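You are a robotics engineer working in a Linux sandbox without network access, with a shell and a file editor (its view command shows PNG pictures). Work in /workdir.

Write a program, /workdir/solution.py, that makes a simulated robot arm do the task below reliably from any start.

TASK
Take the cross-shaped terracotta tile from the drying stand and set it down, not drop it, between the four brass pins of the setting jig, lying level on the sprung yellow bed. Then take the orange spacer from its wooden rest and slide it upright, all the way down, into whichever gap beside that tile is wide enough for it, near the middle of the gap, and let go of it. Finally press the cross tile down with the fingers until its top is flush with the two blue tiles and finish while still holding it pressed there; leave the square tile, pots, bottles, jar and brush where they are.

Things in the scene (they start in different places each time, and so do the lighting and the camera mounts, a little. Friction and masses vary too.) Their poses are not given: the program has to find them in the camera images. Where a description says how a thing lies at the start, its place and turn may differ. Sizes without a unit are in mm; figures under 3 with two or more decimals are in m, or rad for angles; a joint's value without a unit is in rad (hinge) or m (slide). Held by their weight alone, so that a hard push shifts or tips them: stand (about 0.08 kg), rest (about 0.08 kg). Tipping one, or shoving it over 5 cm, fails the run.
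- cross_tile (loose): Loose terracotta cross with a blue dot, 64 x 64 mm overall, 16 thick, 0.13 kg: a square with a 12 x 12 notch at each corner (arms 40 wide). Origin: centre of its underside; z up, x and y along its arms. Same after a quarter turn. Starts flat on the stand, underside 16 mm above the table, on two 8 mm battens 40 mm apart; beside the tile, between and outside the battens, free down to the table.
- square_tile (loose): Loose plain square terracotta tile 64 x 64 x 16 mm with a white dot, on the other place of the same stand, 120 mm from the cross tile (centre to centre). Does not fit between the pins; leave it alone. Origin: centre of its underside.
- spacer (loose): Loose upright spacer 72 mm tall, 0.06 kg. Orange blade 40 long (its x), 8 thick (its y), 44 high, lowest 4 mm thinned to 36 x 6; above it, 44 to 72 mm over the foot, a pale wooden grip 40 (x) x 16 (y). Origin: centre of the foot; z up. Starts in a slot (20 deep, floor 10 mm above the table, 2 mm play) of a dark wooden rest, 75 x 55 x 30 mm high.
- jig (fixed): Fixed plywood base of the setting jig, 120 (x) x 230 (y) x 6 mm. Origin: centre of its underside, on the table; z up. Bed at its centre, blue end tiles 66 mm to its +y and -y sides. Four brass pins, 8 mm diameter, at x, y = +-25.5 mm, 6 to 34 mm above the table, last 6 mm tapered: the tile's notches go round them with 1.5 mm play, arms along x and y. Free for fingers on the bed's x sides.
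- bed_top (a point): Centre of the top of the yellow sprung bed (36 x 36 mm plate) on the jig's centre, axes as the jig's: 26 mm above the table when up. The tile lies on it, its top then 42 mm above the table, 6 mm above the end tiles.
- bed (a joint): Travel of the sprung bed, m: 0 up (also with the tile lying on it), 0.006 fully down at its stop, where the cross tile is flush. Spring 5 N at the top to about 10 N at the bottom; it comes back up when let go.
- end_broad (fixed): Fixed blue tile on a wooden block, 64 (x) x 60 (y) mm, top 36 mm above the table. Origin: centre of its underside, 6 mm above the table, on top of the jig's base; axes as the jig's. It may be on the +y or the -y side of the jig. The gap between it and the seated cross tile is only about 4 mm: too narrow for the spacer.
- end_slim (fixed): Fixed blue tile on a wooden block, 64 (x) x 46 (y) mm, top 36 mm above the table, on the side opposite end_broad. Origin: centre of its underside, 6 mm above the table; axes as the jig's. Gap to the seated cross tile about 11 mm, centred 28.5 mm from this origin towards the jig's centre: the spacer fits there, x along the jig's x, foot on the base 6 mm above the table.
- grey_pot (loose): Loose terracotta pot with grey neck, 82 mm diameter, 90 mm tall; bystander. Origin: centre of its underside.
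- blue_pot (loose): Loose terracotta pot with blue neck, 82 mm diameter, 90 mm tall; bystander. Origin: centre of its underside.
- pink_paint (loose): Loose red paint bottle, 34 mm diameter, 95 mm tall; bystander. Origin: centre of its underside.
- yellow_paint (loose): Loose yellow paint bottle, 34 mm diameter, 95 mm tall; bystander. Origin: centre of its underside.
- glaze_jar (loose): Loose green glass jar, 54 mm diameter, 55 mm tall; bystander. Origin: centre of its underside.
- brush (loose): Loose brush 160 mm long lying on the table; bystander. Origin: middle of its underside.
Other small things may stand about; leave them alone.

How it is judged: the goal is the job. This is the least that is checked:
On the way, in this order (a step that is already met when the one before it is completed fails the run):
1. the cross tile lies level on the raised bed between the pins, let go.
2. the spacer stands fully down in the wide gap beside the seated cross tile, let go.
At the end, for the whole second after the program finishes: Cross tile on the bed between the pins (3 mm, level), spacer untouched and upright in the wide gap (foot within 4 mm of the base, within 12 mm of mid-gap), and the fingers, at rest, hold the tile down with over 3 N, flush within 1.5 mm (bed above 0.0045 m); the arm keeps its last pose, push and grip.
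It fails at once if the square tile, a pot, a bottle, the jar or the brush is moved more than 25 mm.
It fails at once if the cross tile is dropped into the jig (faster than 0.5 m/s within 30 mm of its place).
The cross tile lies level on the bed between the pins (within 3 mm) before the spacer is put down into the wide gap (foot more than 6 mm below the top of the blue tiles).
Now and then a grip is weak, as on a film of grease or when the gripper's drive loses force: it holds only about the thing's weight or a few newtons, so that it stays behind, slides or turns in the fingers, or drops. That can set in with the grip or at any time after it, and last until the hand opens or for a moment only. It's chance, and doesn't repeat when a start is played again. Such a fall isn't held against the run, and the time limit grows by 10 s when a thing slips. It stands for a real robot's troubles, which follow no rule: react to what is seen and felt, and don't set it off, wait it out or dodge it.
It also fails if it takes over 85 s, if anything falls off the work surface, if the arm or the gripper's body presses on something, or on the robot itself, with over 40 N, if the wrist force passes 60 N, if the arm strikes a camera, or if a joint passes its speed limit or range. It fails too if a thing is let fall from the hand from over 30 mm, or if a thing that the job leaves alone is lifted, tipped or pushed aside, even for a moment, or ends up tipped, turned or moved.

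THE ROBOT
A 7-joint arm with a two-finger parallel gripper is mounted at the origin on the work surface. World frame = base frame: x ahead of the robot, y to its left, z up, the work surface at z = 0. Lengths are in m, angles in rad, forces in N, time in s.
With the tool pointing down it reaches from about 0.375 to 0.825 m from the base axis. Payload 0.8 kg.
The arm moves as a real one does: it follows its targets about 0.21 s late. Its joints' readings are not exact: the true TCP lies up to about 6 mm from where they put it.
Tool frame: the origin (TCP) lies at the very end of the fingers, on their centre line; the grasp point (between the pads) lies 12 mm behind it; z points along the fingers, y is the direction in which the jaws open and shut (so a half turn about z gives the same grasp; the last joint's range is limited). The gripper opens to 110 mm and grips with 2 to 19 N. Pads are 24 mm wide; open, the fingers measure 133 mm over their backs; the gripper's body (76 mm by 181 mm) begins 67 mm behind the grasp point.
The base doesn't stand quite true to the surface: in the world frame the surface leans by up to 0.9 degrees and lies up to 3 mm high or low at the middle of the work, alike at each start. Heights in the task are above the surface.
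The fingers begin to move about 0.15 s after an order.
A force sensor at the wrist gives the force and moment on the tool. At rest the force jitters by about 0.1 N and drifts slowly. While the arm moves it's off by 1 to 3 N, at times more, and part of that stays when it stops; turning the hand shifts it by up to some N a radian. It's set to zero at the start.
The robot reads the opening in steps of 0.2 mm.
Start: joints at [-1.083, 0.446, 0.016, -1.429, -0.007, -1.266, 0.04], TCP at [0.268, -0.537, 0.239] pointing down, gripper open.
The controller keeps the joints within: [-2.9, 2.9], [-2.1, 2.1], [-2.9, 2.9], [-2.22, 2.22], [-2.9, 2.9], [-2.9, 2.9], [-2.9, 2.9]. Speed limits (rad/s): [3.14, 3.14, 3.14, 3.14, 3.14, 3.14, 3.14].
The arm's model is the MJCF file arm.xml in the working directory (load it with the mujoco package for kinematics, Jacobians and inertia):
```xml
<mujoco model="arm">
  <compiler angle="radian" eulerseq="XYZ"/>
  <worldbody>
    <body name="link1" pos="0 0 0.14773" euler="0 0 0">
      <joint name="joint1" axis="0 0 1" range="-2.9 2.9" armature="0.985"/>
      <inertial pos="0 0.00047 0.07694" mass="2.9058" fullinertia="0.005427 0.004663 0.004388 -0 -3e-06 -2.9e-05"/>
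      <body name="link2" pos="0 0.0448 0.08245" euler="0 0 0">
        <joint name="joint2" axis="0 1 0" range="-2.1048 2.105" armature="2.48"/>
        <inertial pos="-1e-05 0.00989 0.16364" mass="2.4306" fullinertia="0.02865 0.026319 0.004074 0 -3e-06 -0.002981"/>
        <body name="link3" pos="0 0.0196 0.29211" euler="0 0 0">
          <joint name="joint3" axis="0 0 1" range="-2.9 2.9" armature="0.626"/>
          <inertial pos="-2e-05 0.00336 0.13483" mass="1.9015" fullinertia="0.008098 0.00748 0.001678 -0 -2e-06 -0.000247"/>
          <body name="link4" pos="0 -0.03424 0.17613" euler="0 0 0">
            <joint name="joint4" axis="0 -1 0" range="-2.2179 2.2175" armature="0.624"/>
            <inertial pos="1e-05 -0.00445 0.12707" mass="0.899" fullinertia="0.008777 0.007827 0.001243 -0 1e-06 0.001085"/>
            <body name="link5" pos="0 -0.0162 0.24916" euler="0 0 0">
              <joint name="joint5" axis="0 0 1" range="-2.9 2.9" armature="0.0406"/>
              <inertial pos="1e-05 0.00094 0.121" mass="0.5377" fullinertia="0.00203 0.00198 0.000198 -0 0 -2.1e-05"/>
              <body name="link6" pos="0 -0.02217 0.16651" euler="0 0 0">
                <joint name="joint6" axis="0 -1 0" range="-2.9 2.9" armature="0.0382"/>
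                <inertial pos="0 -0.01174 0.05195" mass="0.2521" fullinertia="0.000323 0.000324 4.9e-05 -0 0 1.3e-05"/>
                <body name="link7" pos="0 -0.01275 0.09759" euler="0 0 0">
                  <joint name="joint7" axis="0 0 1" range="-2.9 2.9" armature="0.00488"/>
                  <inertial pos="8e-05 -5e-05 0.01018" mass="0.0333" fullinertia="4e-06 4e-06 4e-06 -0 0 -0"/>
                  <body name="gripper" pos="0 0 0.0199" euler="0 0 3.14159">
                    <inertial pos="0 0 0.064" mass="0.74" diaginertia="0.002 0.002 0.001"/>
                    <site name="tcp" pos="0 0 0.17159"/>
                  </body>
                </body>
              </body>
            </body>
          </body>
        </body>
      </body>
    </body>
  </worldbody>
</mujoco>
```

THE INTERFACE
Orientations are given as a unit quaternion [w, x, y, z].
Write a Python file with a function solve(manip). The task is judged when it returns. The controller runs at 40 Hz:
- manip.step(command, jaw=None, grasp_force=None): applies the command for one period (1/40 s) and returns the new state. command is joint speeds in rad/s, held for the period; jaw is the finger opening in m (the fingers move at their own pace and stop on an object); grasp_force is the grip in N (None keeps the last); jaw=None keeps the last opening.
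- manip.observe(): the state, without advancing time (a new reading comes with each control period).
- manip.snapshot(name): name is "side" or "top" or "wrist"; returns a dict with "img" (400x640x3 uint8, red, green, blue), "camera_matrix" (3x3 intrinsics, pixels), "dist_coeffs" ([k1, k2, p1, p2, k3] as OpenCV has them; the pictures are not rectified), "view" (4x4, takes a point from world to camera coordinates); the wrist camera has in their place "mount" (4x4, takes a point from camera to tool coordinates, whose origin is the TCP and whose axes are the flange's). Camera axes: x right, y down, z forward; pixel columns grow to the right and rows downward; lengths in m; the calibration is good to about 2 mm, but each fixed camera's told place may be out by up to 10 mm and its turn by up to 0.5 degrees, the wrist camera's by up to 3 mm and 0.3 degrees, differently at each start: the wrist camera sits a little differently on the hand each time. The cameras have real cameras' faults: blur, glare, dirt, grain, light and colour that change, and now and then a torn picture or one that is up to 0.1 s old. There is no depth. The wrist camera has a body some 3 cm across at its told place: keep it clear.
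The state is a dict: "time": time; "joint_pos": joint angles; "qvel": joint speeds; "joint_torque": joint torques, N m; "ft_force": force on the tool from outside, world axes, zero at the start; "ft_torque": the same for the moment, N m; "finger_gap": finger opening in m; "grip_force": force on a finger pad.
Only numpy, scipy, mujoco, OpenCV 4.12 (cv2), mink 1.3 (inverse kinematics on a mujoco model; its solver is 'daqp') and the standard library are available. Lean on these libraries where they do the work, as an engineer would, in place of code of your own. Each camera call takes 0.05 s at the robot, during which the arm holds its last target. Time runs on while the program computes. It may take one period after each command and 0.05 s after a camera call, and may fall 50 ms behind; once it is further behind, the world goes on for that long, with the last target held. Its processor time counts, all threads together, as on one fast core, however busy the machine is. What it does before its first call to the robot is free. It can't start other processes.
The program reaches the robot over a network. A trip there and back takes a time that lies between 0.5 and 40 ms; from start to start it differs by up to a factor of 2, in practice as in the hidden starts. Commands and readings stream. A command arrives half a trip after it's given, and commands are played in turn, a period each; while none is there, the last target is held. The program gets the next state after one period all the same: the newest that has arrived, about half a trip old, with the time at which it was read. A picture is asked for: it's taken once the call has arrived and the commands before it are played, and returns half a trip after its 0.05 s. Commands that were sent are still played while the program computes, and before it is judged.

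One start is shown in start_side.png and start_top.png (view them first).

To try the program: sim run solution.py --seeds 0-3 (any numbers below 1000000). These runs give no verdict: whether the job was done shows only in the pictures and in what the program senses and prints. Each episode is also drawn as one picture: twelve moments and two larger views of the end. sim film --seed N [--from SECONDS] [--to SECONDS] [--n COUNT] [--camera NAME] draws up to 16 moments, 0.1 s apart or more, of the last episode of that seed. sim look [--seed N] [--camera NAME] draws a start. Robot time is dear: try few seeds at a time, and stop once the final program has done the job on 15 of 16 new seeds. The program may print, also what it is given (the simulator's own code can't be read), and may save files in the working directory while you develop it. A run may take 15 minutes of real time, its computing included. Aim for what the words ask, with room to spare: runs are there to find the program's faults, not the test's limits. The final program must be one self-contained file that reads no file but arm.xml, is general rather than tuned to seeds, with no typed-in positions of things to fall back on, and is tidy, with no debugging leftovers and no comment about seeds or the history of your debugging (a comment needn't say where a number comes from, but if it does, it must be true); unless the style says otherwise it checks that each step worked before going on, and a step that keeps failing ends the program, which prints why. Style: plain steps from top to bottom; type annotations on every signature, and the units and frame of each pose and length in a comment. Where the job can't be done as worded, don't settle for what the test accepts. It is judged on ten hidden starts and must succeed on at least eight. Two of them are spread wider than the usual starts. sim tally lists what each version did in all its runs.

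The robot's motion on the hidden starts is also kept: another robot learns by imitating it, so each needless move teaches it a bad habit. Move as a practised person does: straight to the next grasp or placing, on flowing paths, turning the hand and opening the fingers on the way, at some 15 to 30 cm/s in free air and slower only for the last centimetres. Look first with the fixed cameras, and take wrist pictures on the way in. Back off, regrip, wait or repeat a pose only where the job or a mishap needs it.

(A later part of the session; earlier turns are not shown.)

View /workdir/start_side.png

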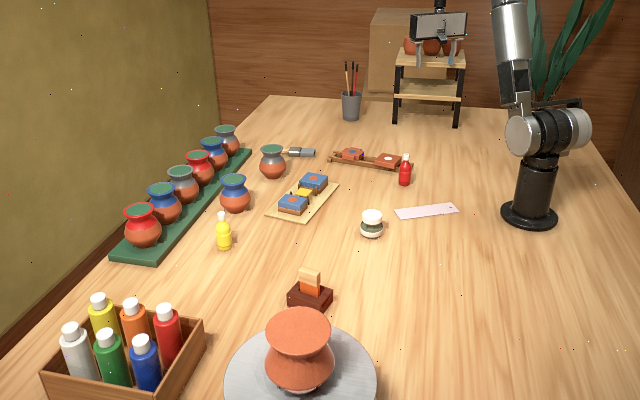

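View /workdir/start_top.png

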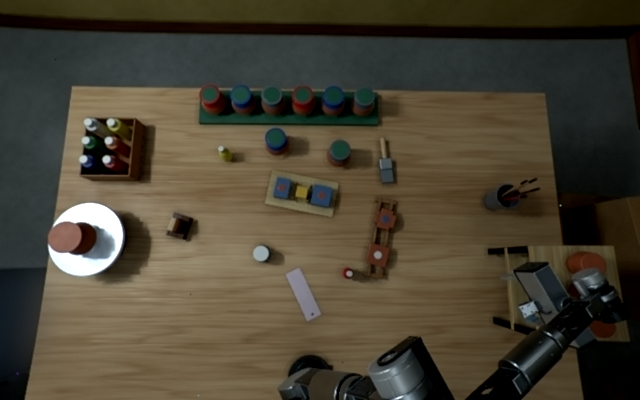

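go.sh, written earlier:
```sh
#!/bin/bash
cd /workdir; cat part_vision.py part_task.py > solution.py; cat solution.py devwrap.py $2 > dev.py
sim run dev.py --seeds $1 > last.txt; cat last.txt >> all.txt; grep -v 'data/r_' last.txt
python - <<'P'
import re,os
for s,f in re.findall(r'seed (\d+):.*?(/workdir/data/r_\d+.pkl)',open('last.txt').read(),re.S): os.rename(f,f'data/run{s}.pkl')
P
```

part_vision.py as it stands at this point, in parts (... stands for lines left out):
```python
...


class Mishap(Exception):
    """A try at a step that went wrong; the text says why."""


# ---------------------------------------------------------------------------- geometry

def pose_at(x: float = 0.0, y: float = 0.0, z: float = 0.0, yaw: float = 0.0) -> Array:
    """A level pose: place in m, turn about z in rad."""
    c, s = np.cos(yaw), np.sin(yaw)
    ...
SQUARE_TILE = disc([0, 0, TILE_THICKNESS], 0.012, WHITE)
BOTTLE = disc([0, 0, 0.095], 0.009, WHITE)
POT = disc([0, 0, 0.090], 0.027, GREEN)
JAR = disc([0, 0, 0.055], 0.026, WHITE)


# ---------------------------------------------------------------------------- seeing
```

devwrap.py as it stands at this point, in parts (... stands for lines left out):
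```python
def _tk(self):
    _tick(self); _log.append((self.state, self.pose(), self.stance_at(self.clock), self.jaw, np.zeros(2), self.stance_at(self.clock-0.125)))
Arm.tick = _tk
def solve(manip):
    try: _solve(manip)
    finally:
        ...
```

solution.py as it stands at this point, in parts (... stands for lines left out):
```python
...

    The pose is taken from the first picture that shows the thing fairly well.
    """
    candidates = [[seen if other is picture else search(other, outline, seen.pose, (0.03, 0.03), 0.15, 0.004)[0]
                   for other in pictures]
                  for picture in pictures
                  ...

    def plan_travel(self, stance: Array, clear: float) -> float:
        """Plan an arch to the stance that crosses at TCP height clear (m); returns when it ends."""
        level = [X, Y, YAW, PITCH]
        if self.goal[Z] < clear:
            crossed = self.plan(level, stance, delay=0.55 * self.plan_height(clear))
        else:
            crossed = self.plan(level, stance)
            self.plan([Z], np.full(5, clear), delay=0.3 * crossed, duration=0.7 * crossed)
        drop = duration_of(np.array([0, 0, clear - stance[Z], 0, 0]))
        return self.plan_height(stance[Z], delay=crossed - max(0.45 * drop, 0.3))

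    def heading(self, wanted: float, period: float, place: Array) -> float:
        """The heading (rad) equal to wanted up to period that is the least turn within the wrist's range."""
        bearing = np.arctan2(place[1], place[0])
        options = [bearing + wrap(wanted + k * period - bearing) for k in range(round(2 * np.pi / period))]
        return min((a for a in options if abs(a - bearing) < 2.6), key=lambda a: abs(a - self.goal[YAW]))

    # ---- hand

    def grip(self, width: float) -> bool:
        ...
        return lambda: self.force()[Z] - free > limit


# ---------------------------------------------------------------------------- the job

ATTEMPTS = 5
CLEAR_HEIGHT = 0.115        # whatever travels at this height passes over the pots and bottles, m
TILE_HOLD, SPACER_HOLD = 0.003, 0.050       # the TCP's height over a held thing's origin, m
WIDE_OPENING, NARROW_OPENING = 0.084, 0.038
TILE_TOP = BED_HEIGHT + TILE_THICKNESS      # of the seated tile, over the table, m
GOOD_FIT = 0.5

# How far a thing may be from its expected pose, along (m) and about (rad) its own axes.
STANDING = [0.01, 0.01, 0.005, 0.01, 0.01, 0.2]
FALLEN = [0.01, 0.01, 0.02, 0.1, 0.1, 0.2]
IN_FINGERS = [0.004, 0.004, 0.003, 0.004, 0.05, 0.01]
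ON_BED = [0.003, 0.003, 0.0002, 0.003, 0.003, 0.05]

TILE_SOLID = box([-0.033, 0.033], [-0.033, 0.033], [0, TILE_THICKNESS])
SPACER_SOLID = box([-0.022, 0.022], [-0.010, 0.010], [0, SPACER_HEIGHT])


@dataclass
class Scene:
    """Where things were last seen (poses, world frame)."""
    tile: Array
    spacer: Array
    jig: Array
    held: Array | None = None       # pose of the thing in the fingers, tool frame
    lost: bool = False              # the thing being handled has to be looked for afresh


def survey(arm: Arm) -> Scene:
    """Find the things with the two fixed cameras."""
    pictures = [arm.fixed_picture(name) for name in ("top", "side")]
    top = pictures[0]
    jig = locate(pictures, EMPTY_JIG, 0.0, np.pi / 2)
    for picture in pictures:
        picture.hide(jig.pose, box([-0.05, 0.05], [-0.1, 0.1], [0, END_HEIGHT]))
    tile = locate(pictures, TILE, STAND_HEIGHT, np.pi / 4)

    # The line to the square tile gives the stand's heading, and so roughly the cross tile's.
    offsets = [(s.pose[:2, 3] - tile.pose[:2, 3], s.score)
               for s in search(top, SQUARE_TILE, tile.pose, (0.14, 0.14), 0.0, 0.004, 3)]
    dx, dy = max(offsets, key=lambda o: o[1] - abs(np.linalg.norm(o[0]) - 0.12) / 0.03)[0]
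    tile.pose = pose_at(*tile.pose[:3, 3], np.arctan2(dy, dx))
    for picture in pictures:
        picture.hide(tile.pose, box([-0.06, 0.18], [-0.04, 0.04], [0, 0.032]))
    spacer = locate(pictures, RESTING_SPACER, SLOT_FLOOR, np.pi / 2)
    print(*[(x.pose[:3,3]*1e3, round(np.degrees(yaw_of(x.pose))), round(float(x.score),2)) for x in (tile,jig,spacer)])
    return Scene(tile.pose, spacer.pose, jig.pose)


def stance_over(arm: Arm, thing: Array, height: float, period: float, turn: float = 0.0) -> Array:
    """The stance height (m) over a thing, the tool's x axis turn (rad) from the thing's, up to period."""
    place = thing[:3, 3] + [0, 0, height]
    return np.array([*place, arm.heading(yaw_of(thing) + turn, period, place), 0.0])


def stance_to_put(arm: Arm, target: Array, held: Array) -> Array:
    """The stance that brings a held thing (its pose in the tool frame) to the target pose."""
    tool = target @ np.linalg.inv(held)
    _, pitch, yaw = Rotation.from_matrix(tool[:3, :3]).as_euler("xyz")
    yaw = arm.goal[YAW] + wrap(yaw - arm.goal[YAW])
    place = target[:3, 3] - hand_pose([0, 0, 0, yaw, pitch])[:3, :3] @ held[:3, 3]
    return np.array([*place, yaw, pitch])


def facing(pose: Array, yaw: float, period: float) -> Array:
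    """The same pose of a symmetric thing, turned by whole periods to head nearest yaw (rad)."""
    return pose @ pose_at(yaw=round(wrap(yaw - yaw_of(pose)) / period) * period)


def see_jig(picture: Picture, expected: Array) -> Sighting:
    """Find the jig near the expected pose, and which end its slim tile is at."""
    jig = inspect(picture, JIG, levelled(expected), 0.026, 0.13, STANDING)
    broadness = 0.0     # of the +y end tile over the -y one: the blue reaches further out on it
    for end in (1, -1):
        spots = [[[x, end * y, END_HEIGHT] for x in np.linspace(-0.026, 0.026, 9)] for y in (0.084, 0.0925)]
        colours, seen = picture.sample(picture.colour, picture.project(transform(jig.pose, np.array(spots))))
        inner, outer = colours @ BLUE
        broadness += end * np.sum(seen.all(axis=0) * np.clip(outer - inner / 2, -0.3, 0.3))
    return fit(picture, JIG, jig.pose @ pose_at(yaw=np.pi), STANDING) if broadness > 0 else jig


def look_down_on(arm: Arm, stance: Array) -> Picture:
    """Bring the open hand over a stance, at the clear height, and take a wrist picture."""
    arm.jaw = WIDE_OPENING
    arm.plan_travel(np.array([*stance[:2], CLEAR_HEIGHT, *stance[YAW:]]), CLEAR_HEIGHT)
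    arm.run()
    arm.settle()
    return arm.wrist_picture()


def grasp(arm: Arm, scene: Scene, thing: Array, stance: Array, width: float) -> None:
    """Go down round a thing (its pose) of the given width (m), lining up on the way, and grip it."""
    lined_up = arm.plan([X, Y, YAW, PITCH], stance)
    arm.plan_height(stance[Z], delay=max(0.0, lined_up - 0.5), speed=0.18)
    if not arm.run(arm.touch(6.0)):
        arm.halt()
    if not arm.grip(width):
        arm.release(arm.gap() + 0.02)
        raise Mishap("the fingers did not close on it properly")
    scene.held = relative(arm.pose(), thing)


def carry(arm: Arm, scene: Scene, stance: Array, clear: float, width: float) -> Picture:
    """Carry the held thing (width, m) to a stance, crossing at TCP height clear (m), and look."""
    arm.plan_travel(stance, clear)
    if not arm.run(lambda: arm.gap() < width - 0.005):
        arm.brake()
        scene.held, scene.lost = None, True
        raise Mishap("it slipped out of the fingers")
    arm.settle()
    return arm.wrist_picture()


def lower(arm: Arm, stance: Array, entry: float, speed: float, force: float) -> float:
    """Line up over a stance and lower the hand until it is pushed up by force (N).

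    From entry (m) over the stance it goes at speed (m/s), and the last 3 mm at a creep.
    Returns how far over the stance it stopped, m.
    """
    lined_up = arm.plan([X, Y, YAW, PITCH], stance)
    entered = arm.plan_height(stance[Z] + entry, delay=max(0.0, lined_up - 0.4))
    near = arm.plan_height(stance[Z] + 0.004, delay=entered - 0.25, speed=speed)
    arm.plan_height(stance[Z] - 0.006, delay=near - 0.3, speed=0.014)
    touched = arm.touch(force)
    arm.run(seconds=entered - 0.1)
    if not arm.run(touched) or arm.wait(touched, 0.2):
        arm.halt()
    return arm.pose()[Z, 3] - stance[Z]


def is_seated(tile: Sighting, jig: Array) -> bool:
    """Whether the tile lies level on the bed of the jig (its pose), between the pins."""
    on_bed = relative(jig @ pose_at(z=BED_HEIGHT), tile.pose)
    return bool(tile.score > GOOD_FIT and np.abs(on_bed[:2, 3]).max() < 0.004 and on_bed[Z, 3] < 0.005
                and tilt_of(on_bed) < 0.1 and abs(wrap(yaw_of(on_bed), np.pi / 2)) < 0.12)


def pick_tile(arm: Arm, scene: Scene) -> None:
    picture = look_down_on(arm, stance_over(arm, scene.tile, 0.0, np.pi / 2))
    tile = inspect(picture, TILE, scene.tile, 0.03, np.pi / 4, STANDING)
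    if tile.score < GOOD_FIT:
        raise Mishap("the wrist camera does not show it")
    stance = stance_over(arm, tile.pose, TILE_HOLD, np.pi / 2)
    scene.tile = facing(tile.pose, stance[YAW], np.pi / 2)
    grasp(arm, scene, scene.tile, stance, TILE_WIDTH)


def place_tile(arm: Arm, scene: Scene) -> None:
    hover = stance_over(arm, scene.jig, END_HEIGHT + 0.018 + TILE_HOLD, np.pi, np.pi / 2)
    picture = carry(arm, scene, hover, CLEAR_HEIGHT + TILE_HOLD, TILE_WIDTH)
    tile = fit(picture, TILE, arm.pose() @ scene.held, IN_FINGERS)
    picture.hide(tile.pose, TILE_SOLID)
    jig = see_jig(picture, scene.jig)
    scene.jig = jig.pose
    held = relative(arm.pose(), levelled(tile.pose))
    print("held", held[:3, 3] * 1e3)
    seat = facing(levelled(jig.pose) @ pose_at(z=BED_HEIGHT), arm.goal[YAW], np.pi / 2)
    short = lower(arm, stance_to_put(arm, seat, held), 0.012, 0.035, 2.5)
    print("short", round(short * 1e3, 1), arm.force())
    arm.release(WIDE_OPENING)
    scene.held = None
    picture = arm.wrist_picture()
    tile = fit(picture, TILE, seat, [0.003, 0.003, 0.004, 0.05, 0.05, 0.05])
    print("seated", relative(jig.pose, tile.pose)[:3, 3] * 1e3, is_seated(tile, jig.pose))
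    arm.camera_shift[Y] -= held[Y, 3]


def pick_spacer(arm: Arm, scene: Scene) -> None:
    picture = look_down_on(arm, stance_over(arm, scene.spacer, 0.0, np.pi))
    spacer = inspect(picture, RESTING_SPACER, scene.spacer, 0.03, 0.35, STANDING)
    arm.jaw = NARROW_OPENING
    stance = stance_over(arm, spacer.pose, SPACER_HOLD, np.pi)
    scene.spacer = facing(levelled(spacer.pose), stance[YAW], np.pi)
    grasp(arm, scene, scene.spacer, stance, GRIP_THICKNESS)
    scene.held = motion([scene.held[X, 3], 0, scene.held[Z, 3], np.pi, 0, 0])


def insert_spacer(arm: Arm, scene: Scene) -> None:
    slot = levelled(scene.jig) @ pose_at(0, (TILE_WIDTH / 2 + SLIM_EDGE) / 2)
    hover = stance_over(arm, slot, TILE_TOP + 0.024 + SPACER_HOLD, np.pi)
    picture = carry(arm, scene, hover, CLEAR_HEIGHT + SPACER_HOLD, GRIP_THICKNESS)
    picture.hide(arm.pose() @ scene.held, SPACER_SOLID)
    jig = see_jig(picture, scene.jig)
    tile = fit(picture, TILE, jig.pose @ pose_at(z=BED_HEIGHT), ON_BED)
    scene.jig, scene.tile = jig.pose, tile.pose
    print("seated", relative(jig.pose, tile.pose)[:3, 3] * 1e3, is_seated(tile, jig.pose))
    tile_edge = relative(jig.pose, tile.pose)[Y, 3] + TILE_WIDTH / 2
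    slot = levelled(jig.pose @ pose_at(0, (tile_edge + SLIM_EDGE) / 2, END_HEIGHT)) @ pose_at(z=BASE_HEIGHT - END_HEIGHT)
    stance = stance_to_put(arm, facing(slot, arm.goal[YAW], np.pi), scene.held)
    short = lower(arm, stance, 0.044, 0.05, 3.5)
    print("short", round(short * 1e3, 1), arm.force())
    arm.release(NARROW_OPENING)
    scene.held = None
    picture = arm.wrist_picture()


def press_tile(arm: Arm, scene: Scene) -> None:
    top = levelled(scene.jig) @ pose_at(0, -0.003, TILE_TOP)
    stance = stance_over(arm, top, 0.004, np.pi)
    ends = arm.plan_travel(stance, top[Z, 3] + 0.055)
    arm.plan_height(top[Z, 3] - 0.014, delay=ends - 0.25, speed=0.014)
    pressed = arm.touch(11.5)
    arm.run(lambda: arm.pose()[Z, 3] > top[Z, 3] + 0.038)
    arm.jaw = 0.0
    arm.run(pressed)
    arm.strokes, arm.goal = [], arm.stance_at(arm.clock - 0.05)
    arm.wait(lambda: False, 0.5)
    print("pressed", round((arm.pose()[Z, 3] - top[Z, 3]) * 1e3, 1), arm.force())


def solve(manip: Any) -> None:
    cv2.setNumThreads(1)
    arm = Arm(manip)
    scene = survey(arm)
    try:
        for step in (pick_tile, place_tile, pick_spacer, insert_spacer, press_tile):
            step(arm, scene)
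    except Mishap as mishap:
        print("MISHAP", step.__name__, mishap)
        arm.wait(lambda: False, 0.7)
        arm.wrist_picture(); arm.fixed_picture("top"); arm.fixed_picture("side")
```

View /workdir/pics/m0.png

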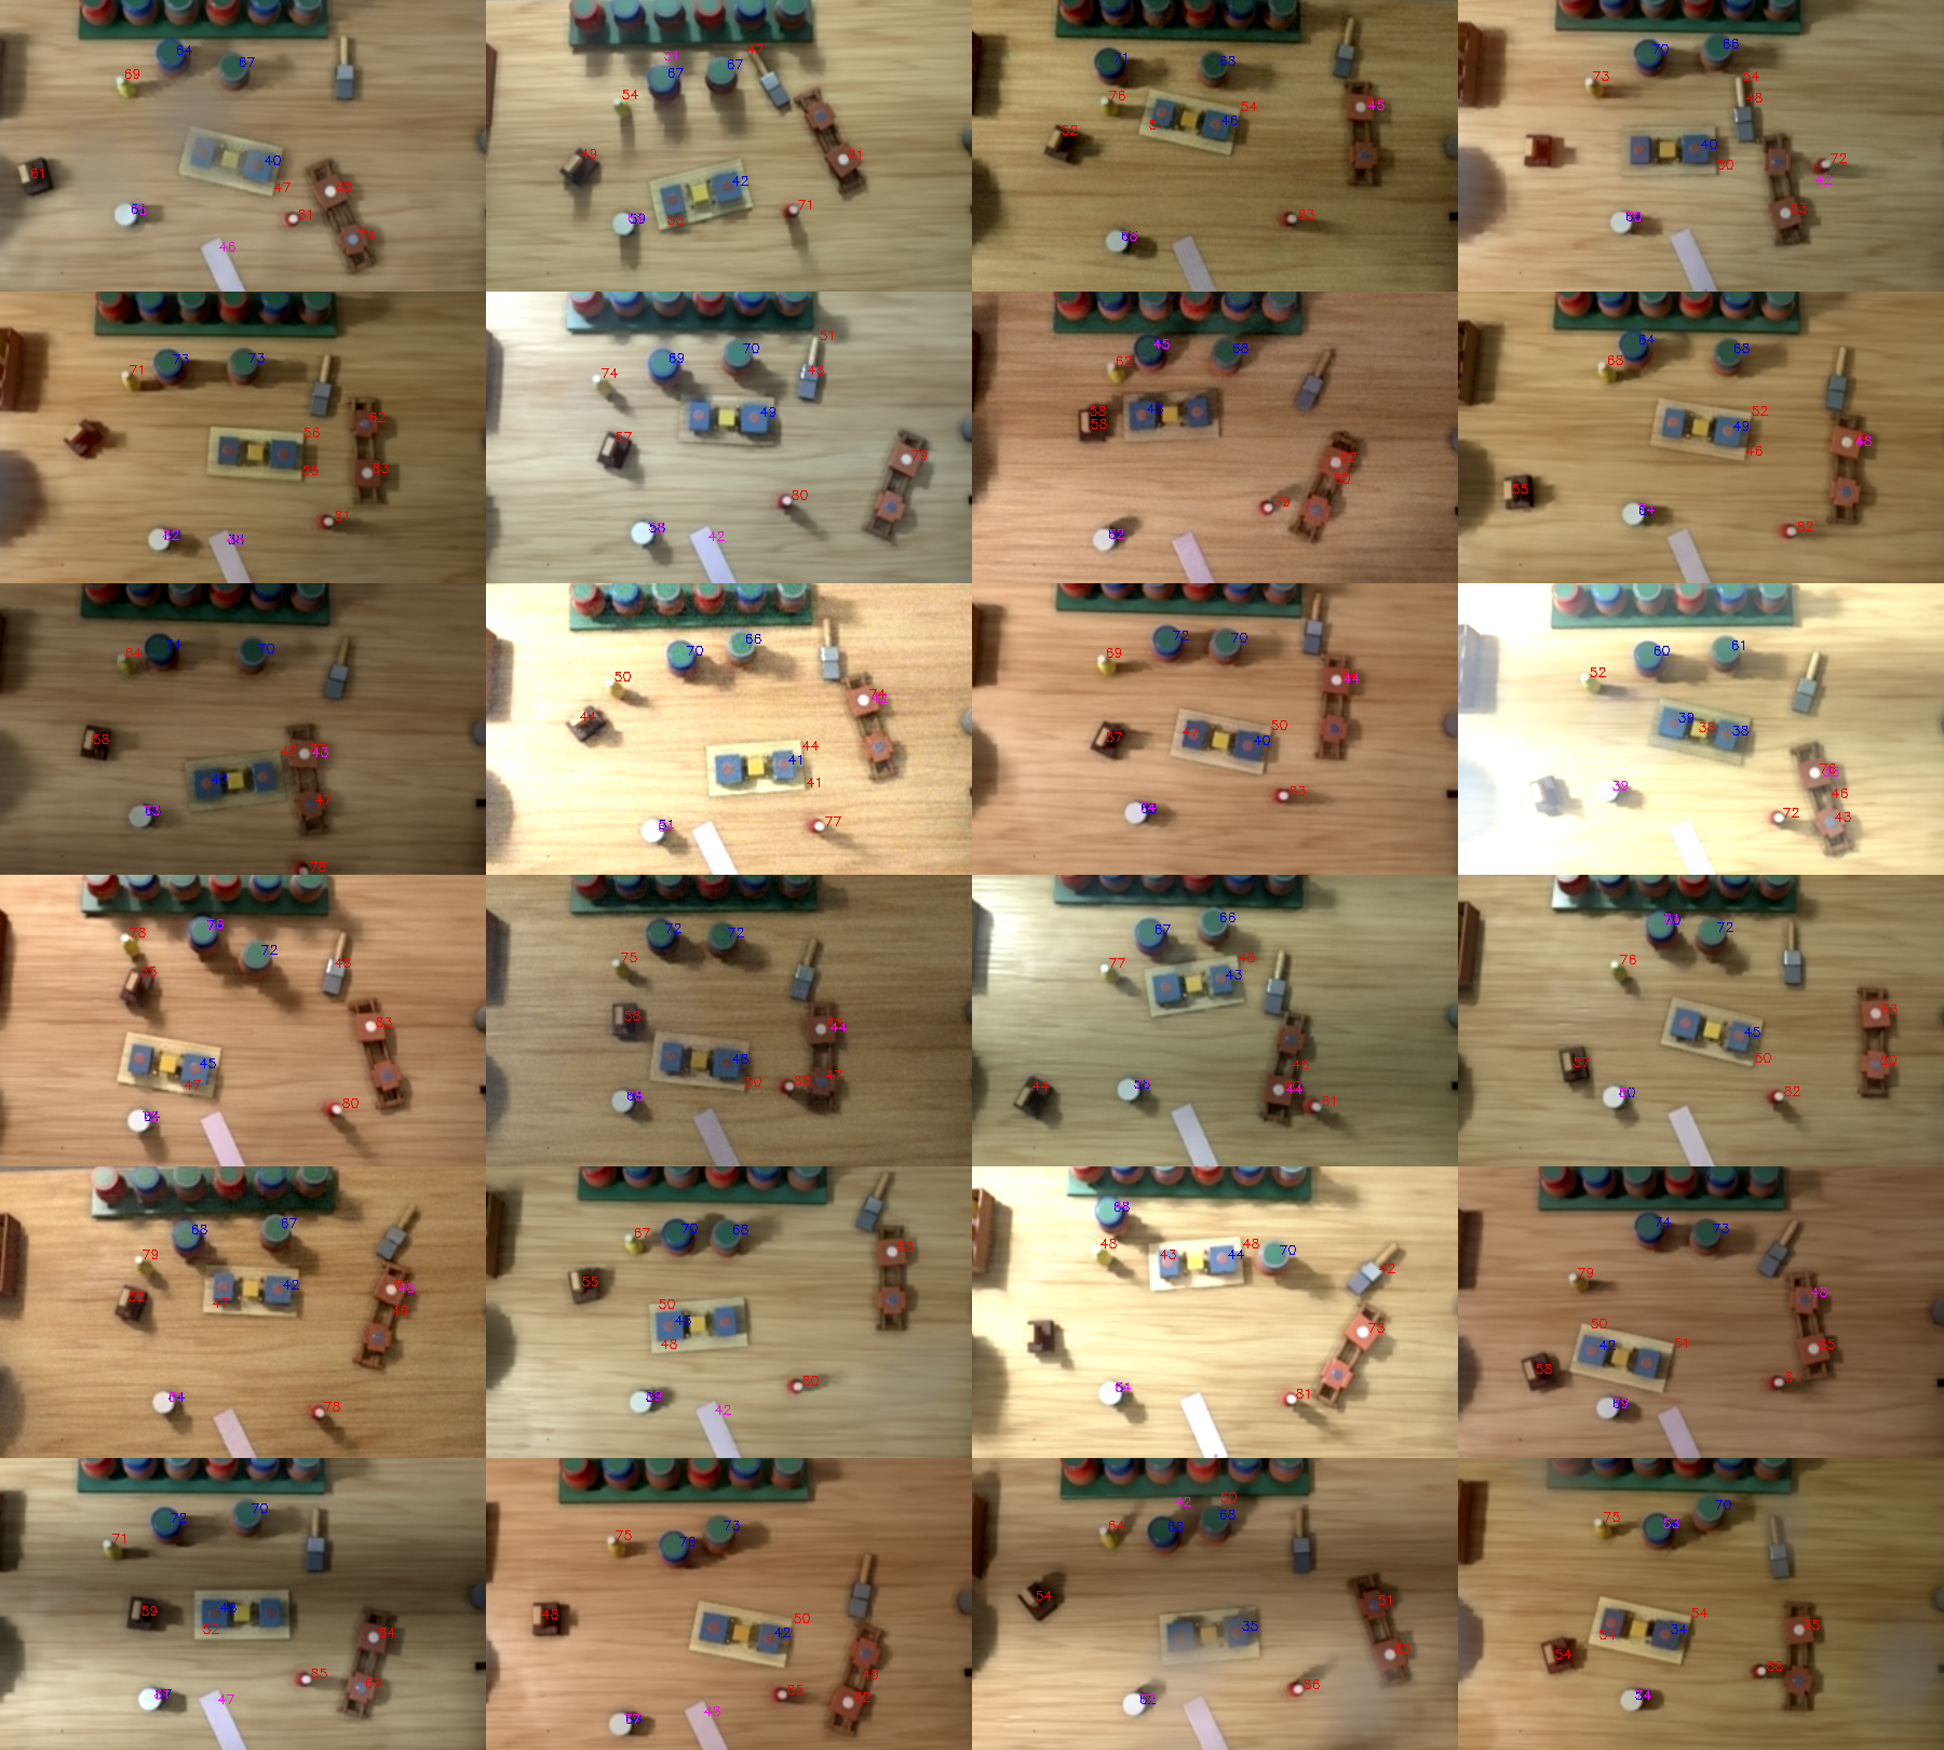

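```bash
cd /workdir; python - <<'E'
s=open('part_vision.py').read()
s=s.replace('JAR = disc([0, 0, 0.055], 0.026, WHITE)\n','')
s=s.replace('''"""A try at a step that went wrong; the text says why."""
''','''"""A try at a step that went wrong; the text says why."""


class GiveUp(Exception):
    """A step that cannot be done; the text says why."""
''')
open('part_vision.py','w').write(s)
s=open('part_task.py').read()
s=s.replace('(0.03, 0.03), 0.15','(0.03, 0.06), 0.15')
a=s.index('    def heading('); b=s.index('    # ---- hand')
s=s[:a]+'''    def headings(self, wanted: float, period: float, place: Array) -> list[float]:
        """Headings equal to wanted up to period (rad) that the wrist allows at a world place (m).

        The least turn from the present heading comes first.
        """
        bearing = np.arctan2(place[Y], place[X])
        turns = [wrap(wanted + k * period - bearing) for k in range(round(2 * np.pi / period))]
        return sorted((bearing + t for t in turns if abs(t) < 2.6), key=lambda a: abs(a - self.goal[YAW]))

'''+s[b:]
s=s.replace('''        level = [X, Y, YAW, PITCH]
''','''        level = [X, Y, YAW, PITCH]
        if np.linalg.norm((stance - self.goal)[level] * [1, 1, 0.1, 0.1]) < 0.025:
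            clear = max(self.goal[Z], stance[Z])        # nothing can stand in so short a way
''')
a=s.index('# ---------------------------------------------------------------------------- the job')
s=s[:a]+'''# ---------------------------------------------------------------------------- the job

ATTEMPTS = 5
CLEAR_HEIGHT = 0.115        # whatever travels at this height passes over the pots and bottles, m
TILE_HOLD, SPACER_HOLD = 0.005, 0.050       # the TCP's height over a held thing's origin, m
WIDE_OPENING, NARROW_OPENING = 0.084, 0.038
TILE_TOP = BED_HEIGHT + TILE_THICKNESS      # of the seated tile, over the table, m
GOOD_FIT = 0.45

# How far a thing may be from its expected pose, along (m) and about (rad) its own axes.
STANDING = [0.01, 0.01, 0.005, 0.01, 0.01, 0.2]
FALLEN = [0.01, 0.01, 0.01, 0.1, 0.1, 0.2]
IN_FINGERS = [0.004, 0.004, 0.003, 0.004, 0.05, 0.01]
LET_GO = [0.003, 0.003, 0.004, 0.05, 0.05, 0.05]
ON_BED = [0.003, 0.003, 0.0002, 0.003, 0.003, 0.05]

TILE_SOLID = box([-0.033, 0.033], [-0.033, 0.033], [0, TILE_THICKNESS])
SPACER_SOLID = box([-0.022, 0.022], [-0.010, 0.010], [0, SPACER_HEIGHT])


@dataclass
class Scene:
    """What is known of the things."""
    tile: Array                     # poses as last seen, world frame
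    spacer: Array
    jig: Array
    obstacles: Array                # upright cylinders: rows of world x, y, radius, height, m
    held: Array | None = None       # pose of the thing in the fingers, tool frame
    lost: bool = False              # the thing being handled has to be looked for afresh


def survey(arm: Arm) -> Scene:
    """Find the things with the two fixed cameras."""
    top, side = pictures = [arm.fixed_picture("top"), arm.fixed_picture("side")]
    jig = locate(pictures, EMPTY_JIG, 0.0, np.pi / 2)
    for picture in pictures:
        picture.hide(jig.pose, box([-0.05, 0.05], [-0.1, 0.1], [0, END_HEIGHT]))
    tile = locate(pictures, TILE, STAND_HEIGHT, np.pi / 4)

    # The line to the square tile gives the stand's heading, and so roughly the cross tile's.
    offsets = [(s.pose[:2, 3] - tile.pose[:2, 3], s.score)
               for s in search(top, SQUARE_TILE, tile.pose, (0.14, 0.14), 0.0, 0.004, 3)]
    dx, dy = max(offsets, key=lambda o: o[1] - abs(np.linalg.norm(o[0]) - 0.12) / 0.03)[0]
    stand = pose_at(*tile.pose[:3, 3], np.arctan2(dy, dx))

    top.hide(stand, box([-0.03, 0.15], [-0.025, 0.025], [TILE_THICKNESS]))
    obstacles = [[*seen.pose[:2, 3], radius, height]
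                 for outline, radius, height in ((BOTTLE, 0.017, 0.095), (POT, 0.041, 0.090))
                 for seen in search(top, outline, pose_at(0.5), (0.28, 0.56), 0.0, 0.004, 3)
                 if seen.score > 0.45]
    obstacles.append([*(stand @ pose_at(0.12))[:2, 3], 0.04, 0.032])

    for picture in pictures:
        picture.hide(stand, box([-0.06, 0.18], [-0.04, 0.04], [-STAND_HEIGHT, TILE_THICKNESS]))
    spacer = locate(pictures, RESTING_SPACER, SLOT_FLOOR, np.pi / 2)
    for name, seen in (("jig", jig), ("cross tile", tile), ("spacer", spacer)):
        if seen.score < 0.3:
            raise Mishap(f"the fixed cameras do not show the {name}")
    return Scene(stand, spacer.pose, jig.pose, np.array(obstacles))


def crowding(scene: Scene, stance: Array) -> float:
    """How deep (m, summed) the wide open hand at a stance would reach into things round it."""
    ends = [[*(scene.jig @ pose_at(0, y))[:2, 3], 0.034, END_HEIGHT] for y in (-0.066, 0.066)]
    x, y, radius, height = np.vstack([scene.obstacles, ends]).T
    along, across, _ = np.abs(transform(np.linalg.inv(pose_at(*stance[:4])), np.c_[x, y, height])).T
    fingers = radius + 0.02 - np.hypot(along, across - WIDE_OPENING / 2 - 0.006)
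    body = radius + 0.005 - np.hypot(np.maximum(along - 0.038, 0), np.maximum(across - 0.091, 0))
    return float(np.sum(np.maximum(fingers, 0) * (height > stance[Z])
                        + np.maximum(body, 0) * (height > stance[Z] + 0.067)))


def stances_over(arm: Arm, thing: Array, height: float, period: float) -> list[Array]:
    """Stances height (m) over a thing's pose, headed as it is up to period (rad); least turn first."""
    place = thing[:3, 3] + [0, 0, height]
    return [np.array([*place, yaw, 0.0]) for yaw in arm.headings(yaw_of(thing), period, place)]


def stance_to_put(arm: Arm, target: Array, held: Array) -> Array:
    """The stance that brings a held thing (its pose in the tool frame) to the target pose."""
    _, pitch, yaw = Rotation.from_matrix(target[:3, :3] @ held[:3, :3].T).as_euler("xyz")
    yaw = arm.goal[YAW] + wrap(yaw - arm.goal[YAW])
    place = target[:3, 3] - hand_pose([0, 0, 0, yaw, pitch])[:3, :3] @ held[:3, 3]
    return np.array([*place, yaw, pitch])


def facing(pose: Array, yaw: float, period: float) -> Array:
    """The same pose of a symmetric thing, turned by whole periods to head nearest yaw (rad)."""
    return pose @ pose_at(yaw=round(wrap(yaw - yaw_of(pose)) / period) * period)


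def see_jig(picture: Picture, expected: Array) -> Array:
    """The jig's pose, found near the expected one, with its y axis to the slim end tile."""
    jig = inspect(picture, JIG, levelled(expected), 0.026, 0.13, STANDING)
    broadness = 0.0     # of the +y end tile over the -y one: the blue reaches further out on it
    for end in (1, -1):
        spots = [[[x, end * y, END_HEIGHT] for x in np.linspace(-0.026, 0.026, 9)] for y in (0.084, 0.0925)]
        colours, seen = picture.sample(picture.colour, picture.project(transform(jig.pose, np.array(spots))))
        inner, outer = colours @ BLUE
        broadness += end * np.sum(seen.all(axis=0) * np.clip(outer - inner / 2, -0.3, 0.3))
    if broadness > 0:
        jig = fit(picture, JIG, jig.pose @ pose_at(yaw=np.pi), STANDING)
    if jig.score < GOOD_FIT:
        raise Mishap("the wrist camera does not show the jig")
    return jig.pose


def is_seated(tile: Sighting, jig: Array) -> bool:
    """Whether the tile lies level on the bed of the jig (its pose), between the pins."""
    on_bed = relative(jig @ pose_at(z=BED_HEIGHT), tile.pose)
    return bool(tile.score > GOOD_FIT and np.abs(on_bed[:2, 3]).max() < 0.004 and on_bed[Z, 3] < 0.005
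                and tilt_of(on_bed) < 0.1 and abs(wrap(yaw_of(on_bed), np.pi / 2)) < 0.12)


def look_down_on(arm: Arm, stance: Array) -> Picture:
    """Bring the open hand over a stance, at the clear height, and take a wrist picture."""
    arm.jaw = WIDE_OPENING
    arm.plan_travel(np.array([stance[X], stance[Y], CLEAR_HEIGHT, stance[YAW], 0.0]), CLEAR_HEIGHT)
    arm.run()
    arm.settle()
    return arm.wrist_picture()


def grasp(arm: Arm, scene: Scene, thing: Array, stance: Array, width: float) -> None:
    """Go down round a thing (its pose) of the given width (m), lining up on the way, and grip it."""
    lined_up = arm.plan([X, Y, YAW, PITCH], stance)
    arm.plan_height(stance[Z], delay=max(0.0, lined_up - 0.5), speed=0.18)
    if not arm.run(arm.touch(6.0)):
        arm.halt()
        if arm.pose()[Z, 3] > stance[Z] + 0.008:
            raise Mishap("the fingers met something on the way down")
    if not arm.grip(width):
        arm.release(min(arm.gap() + 0.02, 0.1))
        raise Mishap("the fingers did not close on it properly")
    scene.held, scene.lost = relative(arm.pose(), thing), False


def let_go(arm: Arm, scene: Scene, opening: float) -> None:
    """Open the fingers to the given opening, m."""
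    arm.release(opening)
    scene.held = None


def carry(arm: Arm, scene: Scene, stance: Array, clear: float, width: float) -> Picture:
    """Carry the held thing (width, m) to a stance, crossing at TCP height clear (m), and look."""
    def slipped() -> bool:
        return arm.gap() < width - 0.005

    arm.plan_travel(stance, clear)
    if arm.run(slipped):
        arm.settle()
    if slipped():
        arm.brake()
        scene.held, scene.lost = None, True
        raise Mishap("it slipped out of the fingers")
    return arm.wrist_picture()


def lower(arm: Arm, stance: Array, entry: float, speed: float, force: float) -> float:
    """Line up over a stance and lower the hand until it is pushed up by force (N).

    From entry (m) over the stance it goes at speed (m/s), and the last 4 mm at a creep.
    Returns how far over the stance it stopped, m.
    """
    lined_up = arm.plan([X, Y, YAW, PITCH], stance)
    entered = arm.plan_height(stance[Z] + entry, delay=max(0.0, lined_up - 0.4))
    near = arm.plan_height(stance[Z] + 0.004, delay=entered - 0.25, speed=speed)
    arm.plan_height(stance[Z] - 0.007, delay=near - 0.3, speed=0.014)
    knocked, touched = arm.touch(force + 4.0), arm.touch(force)
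    if not (arm.run(knocked, seconds=entered) and arm.run(touched)) or arm.wait(touched, 0.2):
        arm.halt()
    return arm.pose()[Z, 3] - stance[Z]


# ---- the cross tile

def tile_grasp(arm: Arm, scene: Scene) -> Array:
    """The stance for gripping the tile by its two arms that have most room, with least turn."""
    return min(stances_over(arm, scene.tile, TILE_HOLD, np.pi / 2),
               key=lambda stance: 100 * crowding(scene, stance) + abs(stance[YAW] - arm.goal[YAW])
               + 0.9 * abs(np.cos(stance[YAW] - yaw_of(scene.jig))))


def find_tile(arm: Arm, scene: Scene) -> Sighting:
    """Look at the tile from above; if it was lost, search for it first."""
    if scene.lost:
        pictures = [look_down_on(arm, arm.goal), arm.fixed_picture("top"), arm.fixed_picture("side")]
        scene.tile = locate(pictures, TILE, STAND_HEIGHT, np.pi / 4).pose
    picture = look_down_on(arm, tile_grasp(arm, scene))
    rises, spread = ((-0.014, 0.0, 0.014), FALLEN) if scene.lost else ((0.0,), STANDING)
    tile = max((inspect(picture, TILE, pose_at(z=rise) @ levelled(scene.tile), 0.03, np.pi / 4, spread)
                for rise in rises), key=lambda seen: seen.score)
    scene.lost = True       # until it is in the fingers
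    if tile.score < GOOD_FIT:
        raise Mishap("the wrist camera does not show the tile")
    scene.tile = tile.pose
    if np.linalg.norm(scene.tile[:2, 3] - scene.jig[:2, 3]) < 0.03:
        scene.jig = see_jig(picture, scene.jig)
    return tile


def see_held_tile(arm: Arm, scene: Scene, picture: Picture) -> Array:
    """The pose of the tile in the fingers, which may have turned about the jaws' axis."""
    pads = arm.pose() @ pose_at(z=-0.005)
    tile = fit(picture, TILE, arm.pose() @ scene.held, IN_FINGERS)
    if tile.score < 0.8:
        tile = max((fit(picture, TILE, pads @ motion([0, 0, slide, 0, turn, 0]) @ pose_at(z=0.005) @ scene.held,
                        IN_FINGERS) for slide in (0.0, 0.006) for turn in np.linspace(-0.6, 0.6, 7)),
                   key=lambda seen: seen.score)
    if tile.score < GOOD_FIT or tilt_of(tile.pose) > 0.4:
        arm.plan_travel(np.array([*scene.tile[:2, 3], scene.tile[Z, 3] + 0.045, yaw_of(scene.tile), 0.0]),
                        CLEAR_HEIGHT + 0.03)
        arm.run()
        lower(arm, arm.goal - [0, 0, 0.04, 0, 0], 0.035, 0.03, 3.0)
        let_go(arm, scene, WIDE_OPENING)
        scene.lost = True
        raise Mishap("it turned too far in the fingers and was put back")
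    return tile.pose if tilt_of(tile.pose) > 0.06 else levelled(tile.pose)


def seat_tile(arm: Arm, scene: Scene) -> None:
    """Step 1: take the cross tile and set it down on the bed, between the pins."""
    if scene.held is None:
        if is_seated(find_tile(arm, scene), scene.jig):
            scene.lost = False
            return
        stance = tile_grasp(arm, scene)
        scene.tile = facing(scene.tile, stance[YAW], np.pi / 2)
        grasp(arm, scene, scene.tile, stance, TILE_WIDTH)

    jaws_along_x = levelled(scene.jig) @ pose_at(yaw=np.pi / 2)
    hover = stances_over(arm, jaws_along_x, END_HEIGHT + 0.02 + TILE_HOLD, np.pi)[0]
    picture = carry(arm, scene, hover, CLEAR_HEIGHT + TILE_HOLD, TILE_WIDTH)
    tile = see_held_tile(arm, scene, picture)
    held = relative(arm.pose(), tile)
    picture.hide(tile, TILE_SOLID)
    scene.jig = see_jig(picture, scene.jig)

    seat = facing(levelled(scene.jig) @ pose_at(z=BED_HEIGHT), arm.goal[YAW], np.pi / 2)
    if lower(arm, stance_to_put(arm, seat, held), 0.012, 0.035, 2.5) > 0.004 and arm.holds(TILE_WIDTH):
        raise Mishap("it caught on the pins")
    let_go(arm, scene, WIDE_OPENING)
    scene.lost = not is_seated(fit(arm.wrist_picture(), TILE, seat, LET_GO), scene.jig)
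    if scene.lost:
        raise Mishap("it does not lie level between the pins")

    # The jaws centred the tile, so its sideways offset in the picture was the camera's own.
    arm.camera_shift[Y] -= held[Y, 3]


# ---- the spacer

def take_spacer(arm: Arm, scene: Scene) -> None:
    """Grip the spacer that stands in its rest, across the thickness of its grip."""
    picture = look_down_on(arm, stances_over(arm, scene.spacer, 0.0, np.pi)[0])
    spacer = inspect(picture, RESTING_SPACER, scene.spacer, 0.03, 0.35, STANDING)
    if spacer.score < GOOD_FIT:
        spacer = inspect(picture, RESTING_SPACER, scene.spacer, 0.08, np.pi / 2, STANDING)
    if spacer.score < GOOD_FIT:
        raise Mishap("the wrist camera does not show the spacer")
    stance = stances_over(arm, spacer.pose, SPACER_HOLD, np.pi)[0]
    scene.spacer = facing(levelled(spacer.pose), stance[YAW], np.pi)
    arm.jaw = NARROW_OPENING
    grasp(arm, scene, scene.spacer, stance, GRIP_THICKNESS)
    scene.held = motion([scene.held[X, 3], 0, scene.held[Z, 3], np.pi, 0, 0])   # the jaws square it up


def insert_spacer(arm: Arm, scene: Scene) -> None:
    """Step 2: take the spacer and stand it in the wide gap."""
    if scene.held is None:
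        take_spacer(arm, scene)

    gap = levelled(scene.jig) @ pose_at(0, (TILE_WIDTH / 2 + SLIM_EDGE) / 2)
    hover = stances_over(arm, gap, TILE_TOP + 0.024 + SPACER_HOLD, np.pi)[0]
    picture = carry(arm, scene, hover, CLEAR_HEIGHT + SPACER_HOLD, GRIP_THICKNESS)
    picture.hide(arm.pose() @ scene.held, SPACER_SOLID)
    scene.jig = see_jig(picture, scene.jig)
    tile = fit(picture, TILE, scene.jig @ pose_at(z=BED_HEIGHT), ON_BED)
    if not is_seated(tile, scene.jig):
        raise Mishap("the cross tile is not seen on the bed")

    middle = (relative(scene.jig, tile.pose)[Y, 3] + TILE_WIDTH / 2 + SLIM_EDGE) / 2
    mouth = levelled(scene.jig @ pose_at(0, middle, END_HEIGHT))
    slot = facing(mouth @ pose_at(z=BASE_HEIGHT - END_HEIGHT), arm.goal[YAW], np.pi)
    short = lower(arm, stance_to_put(arm, slot, scene.held), 0.044, 0.05, 3.5)
    if not arm.holds(GRIP_THICKNESS):
        scene.held, scene.lost = None, True
        raise Mishap("it slipped out of the fingers")
    if short > 0.024:
        raise Mishap("its foot met the edge of the gap")
    let_go(arm, scene, NARROW_OPENING)


# ---- the press

def press_tile(arm: Arm, scene: Scene) -> None:
    """Step 3: press the tile down to the bed's stop with closed fingers, and stay there."""
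    top = levelled(scene.jig) @ pose_at(0, -0.003, TILE_TOP)        # a little away from the spacer
    over_spacer = top[Z, 3] + BASE_HEIGHT + SPACER_HEIGHT - TILE_TOP
    arrival = arm.plan_travel(stances_over(arm, top, 0.005, np.pi)[0], over_spacer + 0.02)
    arm.plan_height(top[Z, 3] - BED_TRAVEL - 0.008, delay=arrival - 0.25, speed=0.014)
    free = arm.force()[Z]
    arm.run(lambda: arm.pose()[Z, 3] > over_spacer + 0.002 or arm.jaw == 0.0)
    arm.jaw = 0.0
    arm.run(lambda: arm.force()[Z] - free > 8.0, seconds=max(s.start for s in arm.strokes) + 0.3 - arm.clock)

    arm.run(lambda: arm.force()[Z] - free > 2.5)
    first_touch = arm.pose()[Z, 3]
    at_stop = not arm.run(lambda: arm.force()[Z] - free > 11.5)
    arm.strokes, arm.goal = [], arm.stance_at(arm.clock - 0.05)
    arm.wait(lambda: False, 0.3)
    travel = first_touch - arm.pose()[Z, 3]
    if not at_stop or travel < BED_TRAVEL - 0.002 or arm.force()[Z] - free < 8.0:
        raise Mishap(f"the tile went down {1000 * travel:.1f} mm under {arm.force()[Z] - free:.0f} N")


def persist(name: str, step: Callable[..., Any], *arguments: Any) -> Any:
    """Do a step, trying again after each mishap."""
    for _ in range(ATTEMPTS):
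        try:
            return step(*arguments)
        except Mishap as mishap:
            print(f"{name}: {mishap}")
    raise GiveUp(f"{name} failed {ATTEMPTS} times")


def solve(manip: Any) -> None:
    """Do the job."""
    cv2.setNumThreads(1)
    arm = Arm(manip)
    try:
        scene = persist("Finding the things", survey, arm)
        persist("Seating the cross tile", seat_tile, arm, scene)
        persist("Inserting the spacer", insert_spacer, arm, scene)
        persist("Pressing the cross tile", press_tile, arm, scene)
    except GiveUp as reason:
        print(f"Stopped: {reason}")
    else:
        print("Done: the tile is held flush and the spacer stands in the wide gap.")
'''
open('part_task.py','w').write(s)
s=open('devwrap.py').read()
s=s.replace('def solve(manip):','''_lower = lower
def lower(arm, *a):
    r = _lower(arm, *a); print(f"  short {r*1e3:.1f}", arm.force()); return r
_seated = is_seated
def is_seated(t, j):
    r = _seated(t, j); print("  on bed", relative(j, t.pose)[:3,3]*1e3, r); return r
def solve(manip):''').replace("    finally:\n","    finally:\n        print('  end', _log[-1][0]['ft_force'], 'min grip in carry', min([l[0]['grip_force'] for a,l in zip(_log,_log[3:]) if l[3]==0 and a[0]['grip_force']>17 and l[0]['finger_gap']>.01]+[99]))\n")
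open('devwrap.py','w').write(s)
E
cat > summ.sh <<'E'
#!/bin/bash
./go.sh "$@" > /dev/null; grep -v -e 'data/r_' -e drawn last.txt | awk '/ pic[0-9]+ /{ if ($NF<0.65) print; next } /peaks/{printf "   peak %s\n",$(NF-2); next} /printed:/{next} {print}' | tr -s ' ' | tr '\n' '|' | sed 's/|seed/\nseed/g; s/ of it while the program computed//g'; echo
E
chmod +x summ.sh; ./summ.sh 9-9;  ./summ.sh 14-23
```

```text
seed 9: ran (18.99 s, 0.34 s)| peak 19.56,| on bed [ 8.2 -296.6 14.4] False| short -1.8 [-0.8 -0.3 2.8]| on bed [ 0.6 -0. 25.2] True| on bed [ 0.3 0.1 26. ] True| short -0.0 [-1.1 0.3 4.2]| Done: the tile is held flush and the spacer stands in the wide gap.| end [-5.1 1.1 18.8] min grip in carry 18.948492407798767|1 run|
seed 14: ran (20.74 s, 0.29 s)| peak 14.21,| on bed [-160.8 -212.3 16.7] False| short -1.0 [-1.6 0.3 3.5]| on bed [-0. -0.2 25.5] True| on bed [ 0.2 0.4 26. ] True| short 26.6 [ 0.2 -3.9 2.8]| Inserting the spacer: its foot met the edge of the gap| on bed [ 0.7 -0.5 26. ] True| short -0.3 [-0.8 0.2 5.1]| Done: the tile is held flush and the spacer stands in the wide gap.| end [-2.8 0.9 13.8] min grip in carry 18.94829571247101
seed 15: ran (18.44 s, 0.32 s)| peak 15.76,| on bed [ 22.4 -395.5 15.8] False| t=5.9 pic3 JIG [520. -17.4 6.8] yaw -13.7 tilt 0.6 score 0.61| short -0.5 [-0.5 0.3 2.8]| on bed [ 0.5 -0.3 25.7] True| on bed [ 0.5 -0.1 26. ] True| short 0.4 [-1.2 0.4 6.3]| Done: the tile is held flush and the spacer stands in the wide gap.| end [-3.3 1.8 15.6] min grip in carry 18.940339386463165
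seed 16: ran (17.62 s, 0.32 s)| peak 15.44,| on bed [ -92.3 -291.3 16. ] False| short -0.1 [-1. -0.2 1.2]| on bed [ 1.1 -0.5 25.5] True| on bed [ 1. -0.7 26. ] True| short -1.8 [-1.1 0.1 6.1]| Done: the tile is held flush and the spacer stands in the wide gap.| end [-4.9 -1.7 14.5] min grip in carry 12.938321381807327
seed 17: ran (22.15 s, 0.42 s)| peak 17.9,| on bed [ 44.6 -469.2 17.3] False| Seating the cross tile: it slipped out of the fingers| on bed [ 41.3 -468.2 16.8] False| t=9.8 pic7 JIG [516.8 86.3 5.1] yaw 4.8 tilt 1.0 score 0.48| short -2.2 [-0.5 -0. 3.8]| on bed [ 0.2 0.8 26. ] True| on bed [ 0.1 1.3 26. ] True| short -0.2 [-0.9 0.5 7.4]| Done: the tile is held flush and the spacer stands in the wide gap.| end [-5.7 2.1 17.2] min grip in carry 4.406716972589493
seed 18: ran (19.44 s, 0.29 s)| peak 14.01,| on bed [-292.8 -319. 15.4] False| short -0.5 [-1.3 -0.2 3. ]| on bed [-0.2 -0.4 26.1] True| on bed [-0.5 -0.2 26. ] True| short -3.8 [-1.1 -0.4 4.2]| Done: the tile is held flush and the spacer stands in the wide gap.| end [-5.2 -1.2 13. ] min grip in carry 18.97485315799713
seed 19: ran (19.13 s, 0.33 s)| peak 19.1,| on bed [ 230.5 -395.7 15.2] False| t=6.9 pic3 JIG [453.4 175.1 5.9] yaw -13.4 tilt 0.2 score 0.62| short -3.2 [-0.9 0.8 2.9]| on bed [ 0.4 0.4 24. ] True| on bed [ 0.6 1.7 26. ] True| short -0.9 [-0.5 0.4 3. ]| Done: the tile is held flush and the spacer stands in the wide gap.| end [-4.8 1.6 17.8] min grip in carry 18.933535516262054
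seed 20: ran (17.72 s, 0.37 s)| peak 16.03,| on bed [-170.1 -267.2 13.7] False| t=5.7 pic3 JIG [518.3 -16.3 5.4] yaw 0.4 tilt 0.3 score 0.62| short -0.8 [-0.7 0.8 3.1]| on bed [ 0.8 -0. 26.1] True| on bed [ 1. 0.5 26. ] True| short -2.0 [-2. 0.7 8.6]| Done: the tile is held flush and the spacer stands in the wide gap.| end [-3.6 1.3 15.6] min grip in carry 18.97359162569046
seed 21: ran (18.93 s, 0.4 s)| peak 18.72,| on bed [ 13. -295.7 15.3] False| t=5.8 pic3 JIG [493.2 -50.5 6.4] yaw -12.4 tilt 0.2 score 0.58| short -2.6 [-0. 0.5 3.2]| on bed [ 0.9 0.3 24.8] True| on bed [ 0.8 0.6 26. ] True| short 2.1 [-0.3 0.7 5. ]| Done: the tile is held flush and the spacer stands in the wide gap.| end [-4.4 2.8 18. ] min grip in carry 18.971882164478302
seed 22: ran (20.73 s, 0.4 s)| peak 17.85,| on bed [ 44.4 -382. 13.8] False| short -3.2 [-0.4 -0.1 2. ]| on bed [ 1. -0.8 22.6] True| on bed [ 0.3 1.5 26. ] True| short 26.6 [-0. -3.8 3.3]| Inserting the spacer: its foot met the edge of the gap| on bed [ 0.5 -0.7 26. ] True| short 1.2 [-1.4 -0.1 3.9]| Done: the tile is held flush and the spacer stands in the wide gap.| end [-3.9 1.8 17.1] min grip in carry 18.9974382519722
seed 23: ran (18.2 s, 0.42 s)| peak 19.02,| on bed [ -20.9 -383.3 16.5] False| short -1.3 [ 0.1 -0.4 2.5]| on bed [ 0. -1.1 25.7] True| t=9.9 pic5 RESTING_SPACER [397.9 336.9 16.4] yaw 18.6 tilt 0.2 score 0.62| on bed [-0.4 -1.2 26. ] True| short -1.6 [-1.4 0.6 8. ]| Done: the tile is held flush and the spacer stands in the wide gap.| end [-6.1 0.6 17.9] min grip in carry 18.944576382637024|10 run|
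```

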